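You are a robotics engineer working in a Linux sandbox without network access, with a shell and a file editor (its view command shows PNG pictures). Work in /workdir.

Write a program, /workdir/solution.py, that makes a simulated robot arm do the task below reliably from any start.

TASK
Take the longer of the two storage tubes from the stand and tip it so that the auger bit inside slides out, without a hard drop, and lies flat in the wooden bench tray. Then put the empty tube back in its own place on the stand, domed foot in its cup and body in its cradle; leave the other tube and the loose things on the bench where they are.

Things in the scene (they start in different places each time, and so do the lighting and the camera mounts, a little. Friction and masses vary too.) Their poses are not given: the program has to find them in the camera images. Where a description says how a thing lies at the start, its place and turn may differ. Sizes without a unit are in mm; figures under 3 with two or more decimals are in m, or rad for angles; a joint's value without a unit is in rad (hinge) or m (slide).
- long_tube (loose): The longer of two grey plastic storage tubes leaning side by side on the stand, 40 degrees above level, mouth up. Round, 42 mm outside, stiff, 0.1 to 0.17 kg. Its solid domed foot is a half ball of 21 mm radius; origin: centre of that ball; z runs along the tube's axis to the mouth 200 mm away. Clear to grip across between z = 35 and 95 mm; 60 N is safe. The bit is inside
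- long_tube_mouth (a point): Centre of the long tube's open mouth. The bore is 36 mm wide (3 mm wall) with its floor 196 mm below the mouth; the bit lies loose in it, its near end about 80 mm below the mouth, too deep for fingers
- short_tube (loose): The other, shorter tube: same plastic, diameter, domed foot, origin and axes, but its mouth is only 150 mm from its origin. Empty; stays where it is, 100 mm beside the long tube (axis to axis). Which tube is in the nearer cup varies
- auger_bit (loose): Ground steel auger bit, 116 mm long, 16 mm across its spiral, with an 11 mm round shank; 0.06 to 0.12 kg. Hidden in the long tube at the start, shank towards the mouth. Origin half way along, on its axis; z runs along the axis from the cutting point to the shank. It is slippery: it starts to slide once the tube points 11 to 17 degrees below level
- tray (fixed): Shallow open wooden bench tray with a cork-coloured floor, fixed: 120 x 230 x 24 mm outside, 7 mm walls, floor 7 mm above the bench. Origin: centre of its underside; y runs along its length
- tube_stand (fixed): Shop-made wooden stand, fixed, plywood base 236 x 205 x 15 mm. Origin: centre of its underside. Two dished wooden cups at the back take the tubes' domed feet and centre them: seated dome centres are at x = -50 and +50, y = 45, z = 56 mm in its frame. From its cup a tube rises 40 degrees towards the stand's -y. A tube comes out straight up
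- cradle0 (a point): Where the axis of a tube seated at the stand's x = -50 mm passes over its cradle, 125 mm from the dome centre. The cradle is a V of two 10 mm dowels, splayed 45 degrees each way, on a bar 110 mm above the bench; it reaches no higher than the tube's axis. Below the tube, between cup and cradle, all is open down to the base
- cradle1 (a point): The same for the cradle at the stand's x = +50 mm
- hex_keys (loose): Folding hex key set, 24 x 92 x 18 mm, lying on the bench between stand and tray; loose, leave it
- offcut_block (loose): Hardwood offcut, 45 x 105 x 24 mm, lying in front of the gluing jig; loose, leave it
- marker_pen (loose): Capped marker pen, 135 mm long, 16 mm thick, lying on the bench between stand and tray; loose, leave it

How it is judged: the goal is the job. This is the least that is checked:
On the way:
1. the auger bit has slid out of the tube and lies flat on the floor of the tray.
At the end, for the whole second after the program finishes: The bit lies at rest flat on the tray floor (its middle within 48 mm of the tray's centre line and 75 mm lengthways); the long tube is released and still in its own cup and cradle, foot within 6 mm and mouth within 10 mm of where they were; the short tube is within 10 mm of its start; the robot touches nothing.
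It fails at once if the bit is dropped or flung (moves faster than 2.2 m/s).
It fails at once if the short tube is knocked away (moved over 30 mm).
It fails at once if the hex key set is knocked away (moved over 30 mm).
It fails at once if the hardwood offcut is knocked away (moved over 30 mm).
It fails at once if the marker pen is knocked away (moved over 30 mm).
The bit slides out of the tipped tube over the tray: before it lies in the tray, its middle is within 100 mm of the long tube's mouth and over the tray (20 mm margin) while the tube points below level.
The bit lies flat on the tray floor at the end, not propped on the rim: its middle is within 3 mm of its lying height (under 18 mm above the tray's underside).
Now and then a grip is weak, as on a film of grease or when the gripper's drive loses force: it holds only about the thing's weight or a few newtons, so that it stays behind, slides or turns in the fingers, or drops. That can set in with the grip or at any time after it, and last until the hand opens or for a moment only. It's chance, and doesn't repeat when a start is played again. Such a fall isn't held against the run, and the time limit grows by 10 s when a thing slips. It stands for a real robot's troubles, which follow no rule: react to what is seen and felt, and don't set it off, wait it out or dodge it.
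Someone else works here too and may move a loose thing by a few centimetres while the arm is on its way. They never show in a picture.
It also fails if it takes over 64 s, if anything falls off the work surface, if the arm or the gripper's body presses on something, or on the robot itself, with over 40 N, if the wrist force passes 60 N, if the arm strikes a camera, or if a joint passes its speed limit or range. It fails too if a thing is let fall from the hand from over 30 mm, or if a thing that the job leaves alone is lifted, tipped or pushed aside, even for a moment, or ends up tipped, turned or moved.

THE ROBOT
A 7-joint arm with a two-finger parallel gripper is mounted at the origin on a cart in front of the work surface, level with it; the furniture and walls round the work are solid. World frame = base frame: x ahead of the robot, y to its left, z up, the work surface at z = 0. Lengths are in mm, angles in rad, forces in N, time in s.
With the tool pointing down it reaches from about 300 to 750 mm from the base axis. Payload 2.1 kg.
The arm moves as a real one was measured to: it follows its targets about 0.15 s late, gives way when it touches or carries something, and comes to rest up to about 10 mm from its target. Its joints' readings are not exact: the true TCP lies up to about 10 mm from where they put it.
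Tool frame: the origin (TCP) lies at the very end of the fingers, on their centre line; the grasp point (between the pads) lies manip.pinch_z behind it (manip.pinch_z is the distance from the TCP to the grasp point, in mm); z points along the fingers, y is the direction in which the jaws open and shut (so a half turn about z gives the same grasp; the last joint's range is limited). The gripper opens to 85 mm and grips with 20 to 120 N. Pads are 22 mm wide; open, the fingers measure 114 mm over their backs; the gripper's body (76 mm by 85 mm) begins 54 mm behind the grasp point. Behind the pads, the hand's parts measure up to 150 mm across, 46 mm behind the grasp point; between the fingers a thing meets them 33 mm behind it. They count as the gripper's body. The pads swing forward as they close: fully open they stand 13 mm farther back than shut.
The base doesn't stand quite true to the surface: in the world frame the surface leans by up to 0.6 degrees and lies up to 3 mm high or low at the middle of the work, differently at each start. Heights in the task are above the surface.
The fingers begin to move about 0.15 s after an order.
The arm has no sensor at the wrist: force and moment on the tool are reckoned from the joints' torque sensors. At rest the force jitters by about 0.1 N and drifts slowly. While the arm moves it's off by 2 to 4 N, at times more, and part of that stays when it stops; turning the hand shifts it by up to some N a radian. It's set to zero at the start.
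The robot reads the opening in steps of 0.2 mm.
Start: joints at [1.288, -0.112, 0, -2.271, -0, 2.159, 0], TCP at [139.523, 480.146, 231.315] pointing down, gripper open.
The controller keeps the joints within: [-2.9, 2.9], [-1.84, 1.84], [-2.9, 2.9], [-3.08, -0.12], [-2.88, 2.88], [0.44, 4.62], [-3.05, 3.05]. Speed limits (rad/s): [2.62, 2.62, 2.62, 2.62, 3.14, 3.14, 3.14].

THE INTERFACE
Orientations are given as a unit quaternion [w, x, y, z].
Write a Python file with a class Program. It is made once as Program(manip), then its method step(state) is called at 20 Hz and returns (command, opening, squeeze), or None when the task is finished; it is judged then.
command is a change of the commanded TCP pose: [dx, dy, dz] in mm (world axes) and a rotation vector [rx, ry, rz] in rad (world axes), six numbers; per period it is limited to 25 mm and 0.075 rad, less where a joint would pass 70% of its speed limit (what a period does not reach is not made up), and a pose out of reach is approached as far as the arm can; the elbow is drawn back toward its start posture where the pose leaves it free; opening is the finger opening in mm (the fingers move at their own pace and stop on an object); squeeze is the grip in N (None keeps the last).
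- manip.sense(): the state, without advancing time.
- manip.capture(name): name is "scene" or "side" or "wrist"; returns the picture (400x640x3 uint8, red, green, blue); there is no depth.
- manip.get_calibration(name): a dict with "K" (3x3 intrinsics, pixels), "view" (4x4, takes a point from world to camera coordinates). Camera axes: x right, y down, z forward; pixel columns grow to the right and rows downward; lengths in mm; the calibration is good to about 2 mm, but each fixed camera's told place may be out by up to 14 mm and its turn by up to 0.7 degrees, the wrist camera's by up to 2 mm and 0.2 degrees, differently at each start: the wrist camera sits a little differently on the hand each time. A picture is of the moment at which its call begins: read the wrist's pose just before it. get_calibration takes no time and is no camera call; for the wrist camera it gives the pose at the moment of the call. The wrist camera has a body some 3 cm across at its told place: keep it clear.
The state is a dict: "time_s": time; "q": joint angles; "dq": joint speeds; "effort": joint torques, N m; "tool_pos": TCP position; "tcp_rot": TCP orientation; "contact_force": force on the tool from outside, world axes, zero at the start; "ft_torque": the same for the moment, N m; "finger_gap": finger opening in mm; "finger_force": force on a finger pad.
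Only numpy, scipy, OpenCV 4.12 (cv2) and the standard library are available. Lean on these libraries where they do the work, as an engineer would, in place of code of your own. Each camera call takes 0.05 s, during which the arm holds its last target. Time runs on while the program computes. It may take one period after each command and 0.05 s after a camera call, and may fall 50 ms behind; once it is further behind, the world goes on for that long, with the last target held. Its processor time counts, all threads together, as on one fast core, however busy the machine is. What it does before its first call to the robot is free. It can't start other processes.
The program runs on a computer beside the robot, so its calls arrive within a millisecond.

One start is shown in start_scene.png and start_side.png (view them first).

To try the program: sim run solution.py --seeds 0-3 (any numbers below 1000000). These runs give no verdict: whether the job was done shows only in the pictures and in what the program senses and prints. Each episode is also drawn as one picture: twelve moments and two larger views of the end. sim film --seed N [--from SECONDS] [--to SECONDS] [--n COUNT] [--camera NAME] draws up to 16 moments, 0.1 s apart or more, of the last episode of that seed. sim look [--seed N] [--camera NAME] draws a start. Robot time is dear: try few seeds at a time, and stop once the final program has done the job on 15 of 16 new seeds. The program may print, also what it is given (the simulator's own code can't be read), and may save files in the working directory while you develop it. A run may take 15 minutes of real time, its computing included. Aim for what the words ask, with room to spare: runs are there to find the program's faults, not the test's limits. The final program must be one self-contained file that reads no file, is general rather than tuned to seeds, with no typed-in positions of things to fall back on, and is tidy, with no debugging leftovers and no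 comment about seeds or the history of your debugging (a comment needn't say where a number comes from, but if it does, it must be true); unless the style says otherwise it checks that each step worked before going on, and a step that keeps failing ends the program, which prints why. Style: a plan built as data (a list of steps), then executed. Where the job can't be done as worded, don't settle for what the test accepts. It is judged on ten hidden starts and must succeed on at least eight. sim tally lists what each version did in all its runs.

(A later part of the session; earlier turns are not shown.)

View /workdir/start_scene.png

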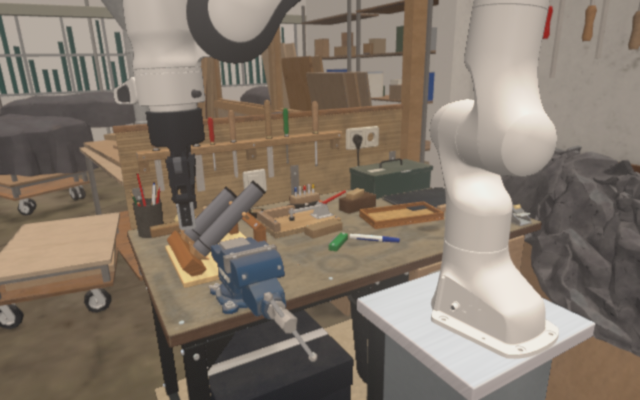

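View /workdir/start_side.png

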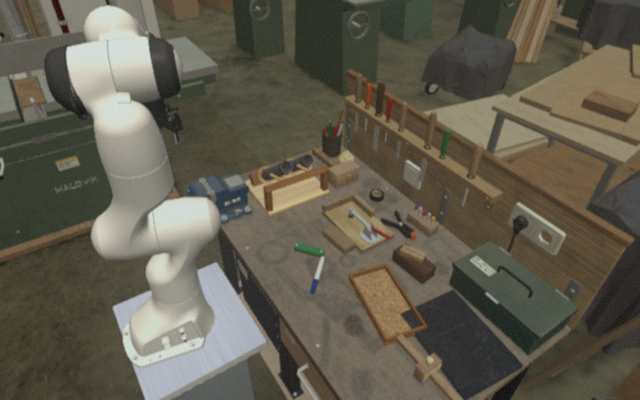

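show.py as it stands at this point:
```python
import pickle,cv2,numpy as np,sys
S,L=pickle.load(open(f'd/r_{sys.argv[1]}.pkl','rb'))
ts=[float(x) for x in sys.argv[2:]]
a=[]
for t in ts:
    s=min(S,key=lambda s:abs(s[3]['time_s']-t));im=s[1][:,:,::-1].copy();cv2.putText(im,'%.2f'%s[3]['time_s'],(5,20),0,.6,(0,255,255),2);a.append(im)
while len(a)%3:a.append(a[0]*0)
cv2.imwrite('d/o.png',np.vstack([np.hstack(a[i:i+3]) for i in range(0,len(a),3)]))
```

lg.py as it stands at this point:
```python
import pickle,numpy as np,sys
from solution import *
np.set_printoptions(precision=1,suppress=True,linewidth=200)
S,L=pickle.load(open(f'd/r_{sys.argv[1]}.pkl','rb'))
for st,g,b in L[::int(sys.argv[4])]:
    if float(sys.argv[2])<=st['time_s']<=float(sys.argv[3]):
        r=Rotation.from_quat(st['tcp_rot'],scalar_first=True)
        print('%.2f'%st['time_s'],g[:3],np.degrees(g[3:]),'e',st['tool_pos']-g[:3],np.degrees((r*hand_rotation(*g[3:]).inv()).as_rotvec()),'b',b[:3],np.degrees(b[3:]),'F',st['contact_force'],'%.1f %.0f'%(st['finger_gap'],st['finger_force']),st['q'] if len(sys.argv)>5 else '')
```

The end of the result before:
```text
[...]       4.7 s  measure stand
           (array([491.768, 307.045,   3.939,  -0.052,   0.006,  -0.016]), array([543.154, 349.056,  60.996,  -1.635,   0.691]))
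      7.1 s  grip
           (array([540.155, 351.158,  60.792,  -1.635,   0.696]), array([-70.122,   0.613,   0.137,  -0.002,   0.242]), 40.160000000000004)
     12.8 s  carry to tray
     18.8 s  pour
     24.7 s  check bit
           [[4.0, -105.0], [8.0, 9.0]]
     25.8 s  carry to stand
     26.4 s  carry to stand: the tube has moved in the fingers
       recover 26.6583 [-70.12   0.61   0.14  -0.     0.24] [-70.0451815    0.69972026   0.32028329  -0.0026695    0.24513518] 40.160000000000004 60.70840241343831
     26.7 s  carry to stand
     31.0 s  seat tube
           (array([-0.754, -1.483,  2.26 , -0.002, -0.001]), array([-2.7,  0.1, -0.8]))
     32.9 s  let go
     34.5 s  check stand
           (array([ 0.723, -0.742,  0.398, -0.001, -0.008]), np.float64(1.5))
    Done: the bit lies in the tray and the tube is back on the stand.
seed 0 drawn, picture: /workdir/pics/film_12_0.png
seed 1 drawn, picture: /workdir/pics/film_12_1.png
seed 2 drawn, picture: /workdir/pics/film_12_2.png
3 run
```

View /workdir/pics/film_12_2.png

```bash
cd /workdir; python3 show.py 1204 10 12.7 25.8 26.35 32.8 36.3; python3 lg.py 1204 7 36 5
```

View /workdir/d/o.png

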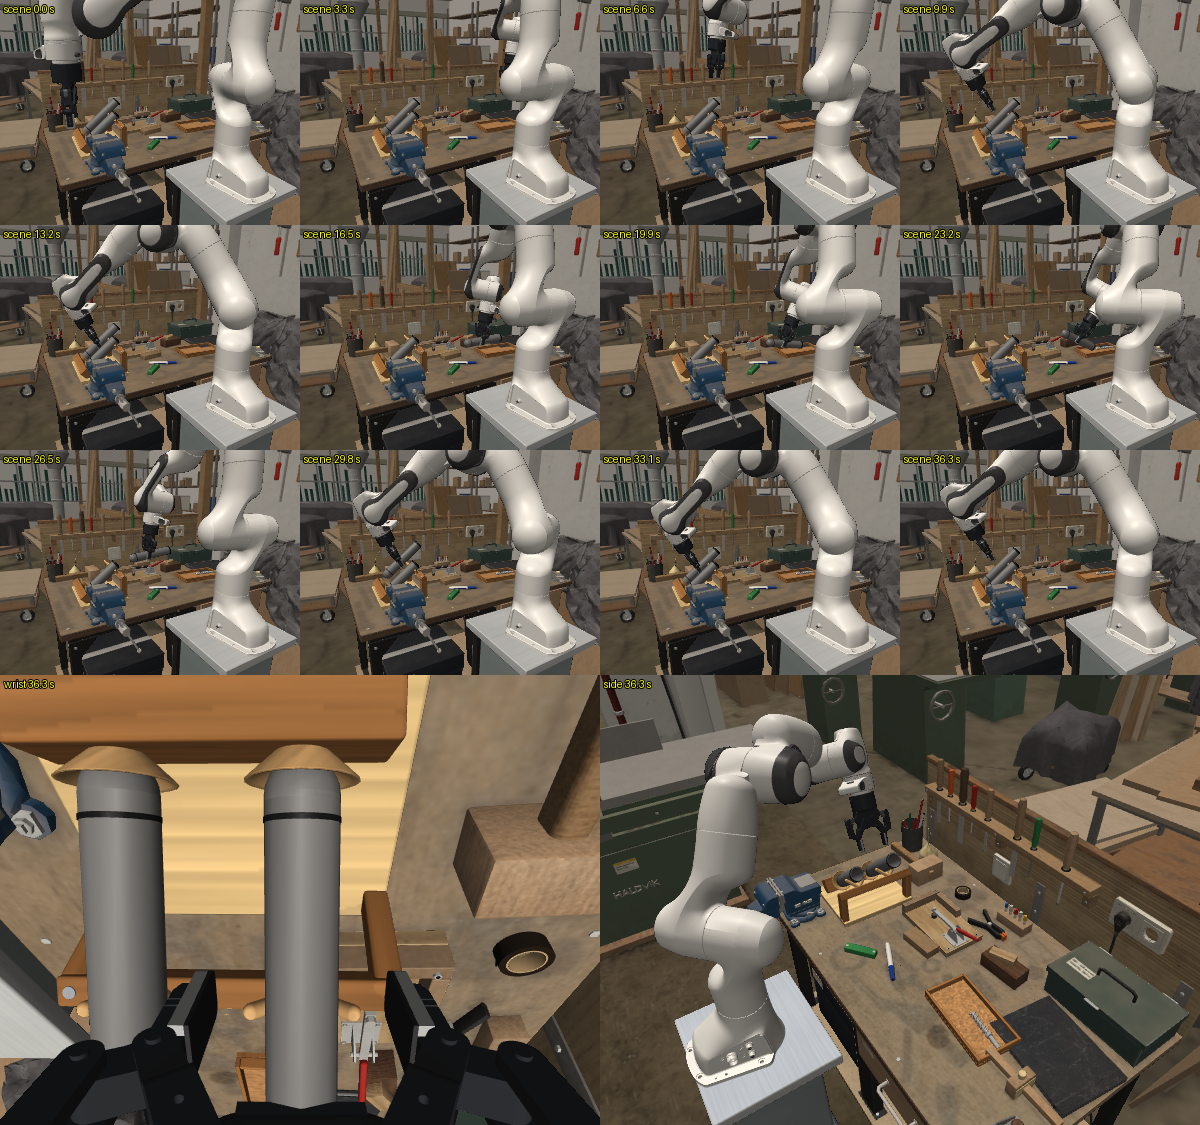

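```text
7.31 [490.2 232.8 294.9] [-90.   -9.8] e [ 0.7  0.1 -0.9] [-0.1 -0.1 -0. ] b [3.6 4.1 0.6] [ 1.2 -1.1 -1.4] F [-3.6 -0.2  0.5] 70.1 0 
7.56 [504.4 255.8 275.2] [-91.   -0.2] e [-14.3 -20.5  18.5] [ 9.5 -0.2  0.5] b [3.4 4.  0.8] [ 1.3 -1.  -1.4] F [-3.4 -2.5  1.1] 70.1 0 
7.81 [528.4 294.7 241.4] [-92.8  16.1] e [-30.9 -26.2  33.2] [16.8 -2.1  1.7] b [3.4 4.  0.8] [ 1.3 -1.  -1.4] F [-3.5 -1.6  0.1] 70.1 0 
8.06 [540.8 314.7 190.4] [-93.7  24.5] e [-20.9  -0.9  41.9] [11.1 -1.8  1.7] b [3.4 4.  0.8] [ 1.3 -1.  -1.4] F [-2.1  3.5  2.3] 70.1 0 
8.31 [541.  315.  154.1] [-93.7  24.6] e [-3.2  8.1 14. ] [ 3.6 -0.1 -0.2] b [3.4 4.  0.8] [ 1.3 -1.  -1.4] F [-0.8  0.6 -3.5] 70.1 0 
8.56 [541.  315.  153.5] [-93.7  24.6] e [-1.   2.6 -6.2] [ 1.8  0.4 -1. ] b [4.7 2.5 5. ] [ 0.3 -1.4 -0.8] F [-2.7 -0.7 -1.7] 70.1 0 
8.81 [541.  315.  153.5] [-93.7  24.6] e [ 4.1  6.5 -0. ] [ 1.5 -0.8 -0.7] b [ 2.4 -1.9  6.2] [-1.  -1.  -0.2] F [-0.6 -1.8 -1.1] 70.1 0 
9.06 [541.  315.  153.5] [-93.7  24.6] e [2.6 2.3 0.5] [ 0.2 -0.9 -0.7] b [-0.2 -5.3  6. ] [-1.6 -0.3  0.4] F [-1.5  0.6 -0.5] 70.1 0 
9.31 [541.  315.  153.5] [-93.7  24.6] e [ 2.5 -1.6  1.2] [-0.7 -0.7 -0.2] b [-2.1 -5.1  5.2] [-1.3  0.3  0.7] F [-1.9 -0.6 -1.2] 70.1 0 
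9.56 [541.  315.  153.5] [-93.7  24.6] e [ 2.8 -2.5  1.4] [-1.  -0.5  0.4] b [-4.5 -3.2  4.1] [-0.5  0.8  0.5] F [-3.2 -1.2  0.6] 70.1 0 
9.81 [541.  315.  153.5] [-93.7  24.6] e [ 0.4 -1.2  0.5] [-0.6  0.1  0.2] b [-5.6 -1.8  3.3] [0.1 1.  0.3] F [-2.6  0.3  0.5] 70.1 0 
10.11 [540.7 313.7 150.2] [-93.7  24.6] e [-0.8  0.6  3.2] [-0.3  0.4 -0.1] b [-5.3 -1.3  3.3] [0.3 0.8 0.2] F [-1.6 -0.5 -1.4] 70.1 0 
10.36 [538.8 305.2 129. ] [-93.8  24.7] e [-1.8  5.1 20.5] [-0.6  0.8 -0.2] b [-5.1 -1.2  3.3] [0.3 0.7 0.3] F [-1.5 -0.1 -0.1] 70.1 0 
10.61 [537.5 297.5 110.6] [-93.8  24.8] e [-5.1  1.1 17.6] [-1.   1.3 -0.1] b [-5.1 -1.2  3.3] [0.3 0.7 0.3] F [-1.7 -0.5 -1.1] 70.1 0 
10.86 [537.1 291.7  98.1] [-93.8  24.8] e [-5.8 -0.5 14.2] [-0.8  1.2  0. ] b [-2.6  0.9  1.7] [0.7 0.2 0.3] F [-2.7 -0.2  0. ] 70.1 0 
11.11 [536.9 288.1  90.2] [-93.8  24.8] e [-4.5 -0.5 10.2] [-0.3  0.8  0.3] b [-0.5  2.4 -0.1] [ 0.9 -0.1  0.2] F [-1.2  0.4  1.5] 70.1 0 
11.36 [536.9 287.9  89.9] [-93.8  24.8] e [-2.6 -1.9  2.1] [-0.1  0.5  0.4] b [ 1.6  3.9 -2. ] [ 1.  -0.5 -0. ] F [-2.1 -0.6  0.7] 70.1 0 
11.61 [536.9 287.9  89.9] [-93.8  24.8] e [-1.5 -0.2  1.7] [0.1 0.1 0.4] b [ 3.1  4.6 -3.4] [ 0.9 -0.7 -0.3] F [-2.7 -0.4 -0.3] 70.1 0 
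11.86 [536.9 287.9  89.9] [-93.8  24.8] e [-0.9 -0.5 -0.1] [0.1 0.1 0.3] b [ 4.   4.8 -4. ] [ 0.8 -0.8 -0.6] F [-1.  -0.2  0.3] 70.1 0 
12.11 [536.9 287.9  89.9] [-93.8  24.8] e [-0.9 -0.7 -0.6] [0.1 0.  0.1] b [ 4.7  5.4 -3.5] [ 0.7 -0.8 -0.7] F [-0.7 -0.6  0.5] 70.1 0 
12.41 [536.9 287.9  89.9] [-93.8  24.8] e [-0.2  0.1 -0. ] [ 0.1 -0.1  0.1] b [ 4.7  5.4 -3.5] [ 0.7 -0.8 -0.7] F [-0.4 -0.8  0.2] 64.2 0 
12.66 [536.9 287.9  89.9] [-93.8  24.8] e [-1.1  0.4  0.3] [ 0.1 -0.  -0.1] b [ 4.7  5.4 -3.5] [ 0.7 -0.8 -0.7] F [-6.  -3.8  2.3] 40.2 60 
13.01 [536.7 287.5  91.7] [-93.8  24.9] e [-1.   0.9 -1.5] [ 0.2 -0.  -0.2] b [ 5.   5.3 -3.6] [ 0.7 -0.8 -0.7] F [-5.7 -3.3  1.7] 40.2 60 
13.31 [535.6 284.1 104.2] [-93.7  25.7] e [  0.3   4.1 -13.7] [ 1.  -0.2 -0.3] b [ 5.4  5.  -3.3] [ 0.6 -0.7 -0.6] F [-5.3 -2.1 -0.3] 40.2 60 
13.61 [535.  279.3 135.8] [-93.6  23.9] e [  6.1   8.  -37. ] [-1.  -0.7 -0.7] b [ 5.4  4.9 -2.9] [ 0.6 -0.7 -0.6] F [-1.7 -0.3 -4. ] 40.2 61 
13.91 [534.9 277.7 174.7] [-93.6  10.1] e [ 15.    8.5 -31.1] [-11.4  -0.8  -1.1] b [ 5.4  4.9 -2.9] [ 0.6 -0.7 -0.6] F [-0.2 -0.  -3.3] 40.2 61 
14.21 [532.1 234.4 188.4] [-93.6   2. ] e [18.  31.2 -7.9] [-6.8  0.5 -1.5] b [ 5.4  4.9 -2.9] [ 0.6 -0.7 -0.6] F [-1.1  1.5 -1.8] 40.2 61 
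14.51 [527.6 164.6 186.5] [-93.6  -1. ] e [12.7 40.8 -6.9] [-4.1  1.2 -1.5] b [ 5.4  4.9 -2.9] [ 0.6 -0.7 -0.6] F [-1.6 -1.  -2.8] 40.2 61 
14.76 [521.6  96.2 179.8] [-93.7  -3.9] e [13.6 52.4 -3.1] [-4.2  1.4 -1.4] b [ 5.4  4.9 -2.9] [ 0.6 -0.7 -0.6] F [-2.8  3.  -2.1] 40.2 61 
15.06 [508.9  34.6 151. ] [-94.   -6.1] e [15.7 45.6 16.7] [-3.   1.5 -1.1] b [ 5.4  4.9 -2.9] [ 0.6 -0.7 -0.6] F [-1.3  3.1 -1. ] 40.2 61 
15.36 [495.1 -25.9 118.7] [-94.4  -8.1] e [11.2 44.5 16.2] [-2.4  1.7 -0.9] b [ 5.4  4.9 -2.9] [ 0.6 -0.7 -0.6] F [-1.4  1.8 -1.8] 40.2 61 
15.66 [481.3 -86.5  86.4] [-94.8 -10.1] e [ 7.3 47.5 21.9] [-1.8  1.3 -0.9] b [ 5.4  4.9 -2.9] [ 0.6 -0.7 -0.6] F [-1.2  1.2 -1.6] 40.2 61 
15.96 [ 470.7 -133.1   61.5] [-95.2 -11.7] e [ 0.5 31.4 12.3] [-1.1  1.1 -1.1] b [ 5.4  4.9 -2.9] [ 0.6 -0.7 -0.6] F [-1.4 -0.5 -0.3] 40.2 61 
16.26 [ 469.7 -137.2   59.3] [-95.2 -11.8] e [-5.7  2.4 -3.6] [-0.   0.8 -1. ] b [ 7.5  4.7 -1.5] [ 0.6 -1.  -0.2] F [-1.3 -2.5 -3.2] 40.2 61 
16.56 [ 469.7 -137.2   59.3] [-95.2 -11.8] e [ 2.3  7.7 -1.2] [ 0.2  0.2 -0.2] b [8.5 0.2 0.7] [ 0.5 -1.4  0.2] F [-1.1  0.5 -1.3] 40.2 61 
16.86 [ 469.7 -137.2   59.3] [-95.2 -11.8] e [ 1.5  0.8 -0.8] [ 0.4 -0.2 -0.3] b [ 6.9 -2.9  1.2] [ 0.3 -1.4  0.4] F [-2.4 -1.4 -2.3] 40.2 61 
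17.16 [ 469.7 -136.8   53.6] [-95.2 -13.5] e [1.6 1.2 4.5] [-0.9 -0.1 -0.2] b [ 6.3 -3.2  1.6] [ 0.  -1.3  0.5] F [-2.4 -0.4 -2.8] 40.2 61 
17.46 [ 469.8 -136.    40.4] [-95.2 -17.4] e [-2.1 -3.2 11.6] [-3.6 -0.   0.1] b [ 6.1 -3.1  1.1] [ 0.1 -1.2  0.5] F [-0.8  1.2 -3.7] 40.2 61 
17.76 [ 469.9 -135.6   35.4] [-95.2 -18.8] e [-0.9 -5.5  1.1] [-2.6 -0.4  0.1] b [ 7.1 -1.3  1. ] [ 0.7 -1.   0.4] F [-2.2  0.1 -1.3] 40.2 61 
18.06 [ 469.9 -135.6   35.4] [-95.2 -18.8] e [ 2.4 -2.6 -1.2] [-1.1 -0.4  0.2] b [6.2 1.9 2.4] [ 1.8 -0.7  0.4] F [-1.2 -0.8 -1. ] 40.2 61 
18.31 [ 469.9 -135.6   35.4] [-95.2 -18.8] e [ 1.5 -0.5 -0.3] [-0.3 -0.1  0.1] b [4.5 2.9 2.7] [ 2.3 -0.5  0.3] F [-1.8  1.1 -0.7] 40.2 61 
18.61 [ 469.9 -135.6   35.4] [-95.2 -18.8] e [ 0.5  0.4 -0.2] [ 0.2 -0.1 -0.1] b [4.1 2.9 2.9] [ 2.2 -0.4  0.3] F [-2.2  1.  -1.5] 40.2 61 
18.91 [ 469.9 -135.5   35.6] [-95.2 -19.3] e [ 0.9  1.3 -0.3] [ 0.  -0.1 -0.1] b [3.7 2.3 3. ] [ 2.  -0.4  0.3] F [-1.8  1.2 -1.6] 40.2 61 
19.21 [ 470.  -134.8   37.4] [-95.2 -22.2] e [ 0.2  0.2 -1.5] [-2.4  0.2 -0.2] b [3.4 1.9 3. ] [ 1.8 -0.3  0.4] F [-1.8  1.6 -1.7] 40.2 61 
19.51 [ 469.9 -135.1   40.7] [-95.2 -24.3] e [-2.5 -1.5 -1.4] [-2.3  0.4 -0. ] b [4.2 2.4 2.5] [ 2.  -0.4  0.4] F [-1.1  0.4 -3. ] 40.2 61 
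19.81 [ 469.9 -135.8   44.4] [-95.2 -26.1] e [-1.3 -0.4 -2.9] [-1.9  0.4  0. ] b [4.9 2.9 2.2] [ 2.2 -0.5  0.4] F [-1.6 -0.  -2.6] 40.2 61 
20.11 [ 469.8 -136.5   48.1] [-95.2 -27.8] e [-0.6  0.1 -3.3] [-1.7  0.3  0. ] b [5.3 3.2 2.3] [ 2.3 -0.6  0.4] F [-3.  -0.4 -3.8] 40.2 61 
20.41 [ 469.7 -137.2   51.7] [-95.2 -29.6] e [-0.5  0.3 -3.5] [-1.7  0.3  0. ] b [5.5 3.3 2.4] [ 2.4 -0.7  0.4] F [-2.2 -0.7 -3.7] 40.2 61 
20.71 [ 469.7 -137.8   55.4] [-95.2 -31.3] e [-0.3  0.4 -3.7] [-1.7  0.3  0. ] b [5.7 3.4 2.6] [ 2.4 -0.7  0.4] F [-1.3 -0.3 -3.2] 40.2 61 
21.01 [ 469.6 -138.5   59.1] [-95.2 -33.1] e [-0.2  0.3 -3.6] [-1.6  0.3  0. ] b [5.8 3.4 2.9] [ 2.5 -0.8  0.3] F [-1.6  1.1 -2.4] 40.2 61 
21.31 [ 469.5 -139.2   62.8] [-95.2 -34.8] e [-0.1  0.5 -3.7] [-1.5  0.3  0. ] b [5.9 3.4 3.2] [ 2.6 -0.9  0.3] F [-1.7  0.9 -3.4] 40.2 61 
21.61 [ 469.5 -139.9   66.5] [-95.2 -36.6] e [-0.1  0.6 -3.8] [-1.5  0.3  0. ] b [5.9 3.3 3.5] [ 2.6 -0.9  0.3] F [-1.6 -0.9 -2.3] 40.2 61 
21.91 [ 469.5 -140.    70.2] [-95.2 -38.3] e [-0.1  0.2 -3.6] [-1.5  0.3  0. ] b [6.  3.2 3.8] [ 2.7 -1.   0.3] F [-1.4 -2.3 -2.7] 40.2 61 
22.21 [ 470.3 -131.1   72.7] [-95.2 -39.6] e [-0.5 -7.1 -2.2] [-0.9  0.2  0. ] b [6.  2.9 4.1] [ 2.7 -1.   0.3] F [-1.8  0.7 -1.1] 40.2 61 
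22.51 [ 471.5 -117.5   74.6] [-95.2 -40.7] e [ 1.9 -8.5 -1.7] [-0.6  0.1  0.3] b [5.4 2.3 4.2] [ 2.6 -1.1  0.2] F [-2.8 -1.6 -2.6] 40.2 61 
22.81 [ 472.8 -104.    76.6] [-95.2 -41.8] e [ 2.5 -9.8 -2.8] [-0.5  0.1  0.4] b [4.  2.  4.4] [ 2.5 -1.1  0.1] F [-1.8  0.1 -0.6] 40.2 61 
23.11 [474.  -90.4  78.6] [-95.2 -42.9] e [ 2.3 -9.8 -4.8] [-0.3  0.3  0.3] b [2.7 1.9 5.4] [ 2.3 -1.1 -0. ] F [-2.8 -1.2 -0.9] 40.2 61 
23.41 [475.2 -77.5  82. ] [-95.2 -44. ] e [ 2.6 -8.7 -7.1] [-0.1  0.3  0.2] b [1.4 1.9 7. ] [ 2.1 -1.2 -0.1] F [-2.7 -0.8 -1.3] 40.2 61 
23.71 [476.2 -66.5  90. ] [-95.2 -44.7] e [ 2.1 -8.  -8. ] [-0.1  0.   0.2] b [0.2 1.9 8.3] [ 1.9 -1.3 -0.2] F [-2.5 -0.5 -1. ] 40.2 61 
24.01 [477.2 -55.5  98.7] [-95.2 -45.5] e [ 0.7 -8.3 -6.4] [-0.2 -0.4  0.3] b [-0.7  2.1  8.7] [ 1.7 -1.2 -0.3] F [-1.   0.9 -2.2] 40.2 61 
24.31 [478.7 -39.2 117.6] [-95.2 -44.4] e [  0.1 -12.6 -14.5] [ 1.5 -1.   0.6] b [-0.9  2.2  8.6] [ 1.7 -1.1 -0.4] F [-2.3 -1.5 -1.9] 40.2 61 
24.56 [479.2 -34.2 124.1] [-95.2 -43.8] e [ 2.2 -4.4 -3.5] [ 1.3 -1.2  0.8] b [-1.4  2.7  8.8] [ 1.5 -0.8 -0.5] F [-0.1 -1.8  0.3] 40.2 61 
24.86 [479.7 -28.6 120.9] [-95.2 -39.7] e [-2.3 -3.9  7.2] [ 4.8 -1.1  0.7] b [-1.4  2.2  7.1] [ 1.2 -0.4 -0.8] F [-1.2 -2.  -0.1] 40.2 61 
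25.16 [481.6  -7.6 108.9] [-95.2 -24.1] e [  0.1 -14.   13.2] [16.8 -1.4 -0.1] b [-1.   1.6  6.6] [ 1.  -0.3 -0.9] F [-1.8 -2.4 -3.5] 40.2 61 
25.46 [483.3  10.7  98.4] [-95.2 -10.5] e [ 0.5  0.2 12.4] [14.3 -0.2  0.4] b [-1.   1.6  6.6] [ 1.  -0.3 -0.9] F [-3.2 -0.9 -0.6] 40.2 61 
25.76 [483.5  12.9  97.1] [-95.2  -8.8] e [-2.8 11.7  4.6] [3.7 0.8 0.2] b [-1.   1.6  6.6] [ 1.  -0.3 -0.9] F [-0.9  0.6 -0.9] 40.2 61 
26.11 [489.   24.7 109.2] [-95.   -8.2] e [-8.1 -7.6 -8.9] [ 2.8  0.8 -0.6] b [-0.1 -0.4  5.5] [ 0.5 -0.6 -0.8] F [-0.2 -1.3 -1.2] 40.2 61 
26.41 [494.1  34.5 115.3] [-95.   -9.3] e [0. 0. 0.] [-0.  -0.6 -0.1] b [-0.1 -0.4  5.5] [ 0.5 -0.6 -0.8] F [-2.  -1.2 -3.4] 40.2 61 
26.76 [494.4  35.1 115.9] [-95.   -9.2] e [-5.6  0.2  7.7] [-0.7  0.7 -0.8] b [-0.3 -1.1  4.3] [ 0.6 -0.6 -0.8] F [-3.5 -4.3 -2.8] 40.2 61 
27.06 [506.6  61.5 144.8] [-94.4  -7.1] e [-16.9 -28.1 -25.6] [ 1.9  0.4 -1. ] b [1.  0.2 4.1] [ 0.7 -0.8 -0.6] F [-2.4 -2.4 -2.3] 40.2 61 
27.36 [523.3 112.9 182.1] [-93.6  -3.4] e [ -7.5 -37.8 -29.9] [ 4.7 -2.  -0.5] b [1.  0.2 4.1] [ 0.7 -0.8 -0.6] F [-2.8 -1.4 -4. ] 40.2 61 
27.66 [528.6 181.5 186.5] [-93.6   0.5] e [ -4.  -48.9   3.4] [ 5.  -2.1  0.3] b [1.  0.2 4.1] [ 0.7 -0.8 -0.6] F [-1.1 -1.5 -0.1] 40.2 61 
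27.96 [533.1 250.3 188.5] [-93.6   4.2] e [-10.  -48.6   4. ] [ 5.1 -2.   0.6] b [1.  0.2 4.1] [ 0.7 -0.8 -0.6] F [-0.7 -1.1 -1.1] 40.2 61 
28.26 [535.  279.1 189.3] [-93.6   5.8] e [ -8.  -12.4   3.7] [ 3.6 -1.6  0.6] b [1.  0.2 4.1] [ 0.7 -0.8 -0.6] F [-1.2 -1.2 -2.1] 40.2 61 
28.56 [535.  279.1 188.9] [-93.6   5.9] e [-2.5  3.4  1.7] [ 2.1 -0.8  0. ] b [ 3.8 -3.4  2.7] [-0.3 -0.1 -0.8] F [-0.1 -0.5 -0.7] 40.2 61 
28.86 [535.  278.8 173.3] [-93.6  10.9] e [ 0.2 -2.4 15.6] [ 5.6 -0.5 -0.3] b [ 3.6 -2.7  2.4] [-0.7  0.  -0.6] F [ 0.4 -0.2  0.9] 40.2 61 
29.16 [534.9 278.5 146.6] [-93.6  19.3] e [-4.7  1.3 21. ] [ 8.2 -0.1  0.2] b [ 3.6 -2.7  2.4] [-0.7  0.  -0.6] F [-1.5 -1.2 -0.5] 40.2 61 
29.46 [534.9 278.2 127.3] [-93.6  25.4] e [-4.7  1.7 10.2] [6.3 0.4 0.2] b [ 4.  -2.8  2.7] [-0.8 -0.  -0.6] F [-2.1 -0.3  0.2] 40.2 61 
29.76 [534.9 278.2 126. ] [-93.6  25.8] e [-1.4  1.6 -4. ] [1.4 0.6 0.1] b [ 5.6 -3.6  5. ] [-1.7 -0.4 -0.7] F [-3.4 -0.1 -1.8] 40.2 61 
30.06 [534.9 278.2 126. ] [-93.6  25.8] e [ 2.8 -0.9  2.2] [ 0.2  0.1 -0.2] b [ 4.2 -3.5  5.1] [-2.1 -0.6 -0.6] F [-2.5 -0.8 -0.8] 40.2 61 
30.36 [534.9 278.2 126. ] [-93.6  25.8] e [ 2.2 -0.5  2.5] [-0.6 -0.2  0.1] b [ 2.4 -3.   3.1] [-1.9 -0.5 -0.6] F [-1.7  0.2 -0.8] 40.2 61 
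30.66 [534.9 278.2 126. ] [-93.6  25.8] e [ 2.8 -2.3  1.9] [-1.1 -0.5  0.1] b [ 0.3 -1.8  1.4] [-1.2 -0.2 -0.7] F [-2.5 -0.4 -1.7] 40.2 61 
30.96 [534.9 278.2 126. ] [-93.6  25.8] e [ 0.7 -2.3  0.7] [-1.1 -0.2 -0.3] b [-1.2  0.1  0.4] [-0.3  0.  -0.7] F [-1.7 -1.1 -1.4] 40.2 61 
31.26 [535.  279.6 120.5] [-93.6  25.8] e [-1.2 -3.   5.5] [-0.8 -0.  -0.8] b [-1.   0.8  0.3] [ 0.1  0.1 -0.5] F [-1.1 -0.3 -1.9] 40.2 61 
31.56 [535.2 283.  107.6] [-93.6  25.8] e [-4.2 -5.  11.8] [-0.8  0.2 -0.8] b [ 0.2  1.7 -0.2] [ 0.4  0.  -0.1] F [-2.4  0.9 -2.7] 40.2 61 
31.86 [535.4 285.4  98.6] [-93.6  25.8] e [-3.3 -3.9  6. ] [-0.5  0.2 -0.5] b [ 1.6  2.6 -0.5] [ 0.6 -0.1  0.2] F [-1.8  1.9 -2. ] 40.2 61 
32.16 [535.5 287.   93.2] [-93.6  25.8] e [-2.4 -2.7  4.3] [-0.2  0.  -0.3] b [ 2.7  3.4 -0.6] [ 0.7 -0.1  0.3] F [-1.5  0.  -2. ] 40.2 61 
32.41 [535.5 287.1  92.5] [-93.6  25.8] e [-2.1 -1.7  1.4] [-0.1 -0.  -0.2] b [ 3.7  4.2 -1.2] [ 0.8 -0.1  0.4] F [-2.3 -0.7 -1.9] 40.2 61 
32.71 [535.5 287.1  92.5] [-93.6  25.8] e [-1.3 -1.1  1. ] [ 0.  -0.1 -0.1] b [ 5.   5.3 -1.9] [ 0.8 -0.   0.5] F [-3.4 -0.5 -0.7] 40.2 61 
33.01 [535.5 287.1  92.5] [-93.6  25.8] e [-0.3 -0.1  0.1] [ 0.1 -0.   0. ] b [ 5.2  5.4 -2. ] [ 0.8 -0.   0.5] F [-2.7 -0.2 -0.7] 40.2 61 
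33.26 [535.5 287.1  92.5] [-93.6  25.8] e [0.7 0.3 0.9] [ 0.1 -0.1  0. ] b [ 5.2  5.4 -2. ] [ 0.8 -0.   0.5] F [-3.6 -1.1  0.1] 69.9 0 
33.51 [535.5 287.8  93.8] [-93.6  25.8] e [ 0.5 -0.3 -0.1] [ 0.  -0.1  0. ] b [ 5.   5.4 -2.3] [ 0.8 -0.   0.5] F [-3.5 -0.7 -0.4] 69.9 0 
33.76 [536.1 296.4 111.7] [-93.6  25.8] e [  0.9  -6.8 -16.3] [ 0.2 -0.2  0.1] b [ 4.9  5.3 -2.6] [ 0.8 -0.   0.5] F [-2.3 -1.3  0.5] 69.9 0 
34.01 [536.8 308.  135.7] [-93.6  25.8] e [  7.3  -3.6 -25.1] [ 1.2 -1.2  0.5] b [ 4.9  5.3 -2.6] [ 0.8 -0.   0.5] F [-1.2 -1.4 -0. ] 69.9 0 
34.26 [537.3 316.8 154. ] [-93.6  25.8] e [  8.6   0.3 -19.4] [ 1.2 -1.3  0.6] b [ 4.9  5.3 -2.6] [ 0.8 -0.   0.5] F [-1.3 -0.3 -2.1] 69.9 0 
34.51 [537.4 317.6 155.5] [-93.6  25.8] e [ 7.9  5.8 -5.2] [ 1.  -1.1  0.5] b [0.4 1.7 0.4] [0.2 0.7 0.2] F [-1.7 -0.5 -0.4] 69.9 0 
34.76 [537.4 317.6 155.5] [-93.6  25.8] e [ 3.8  1.3 -4. ] [ 0.2 -0.3  0.1] b [-4.  -0.9  3.7] [-0.3  1.2  0. ] F [-2.2  0.1 -1.6] 69.9 0
```

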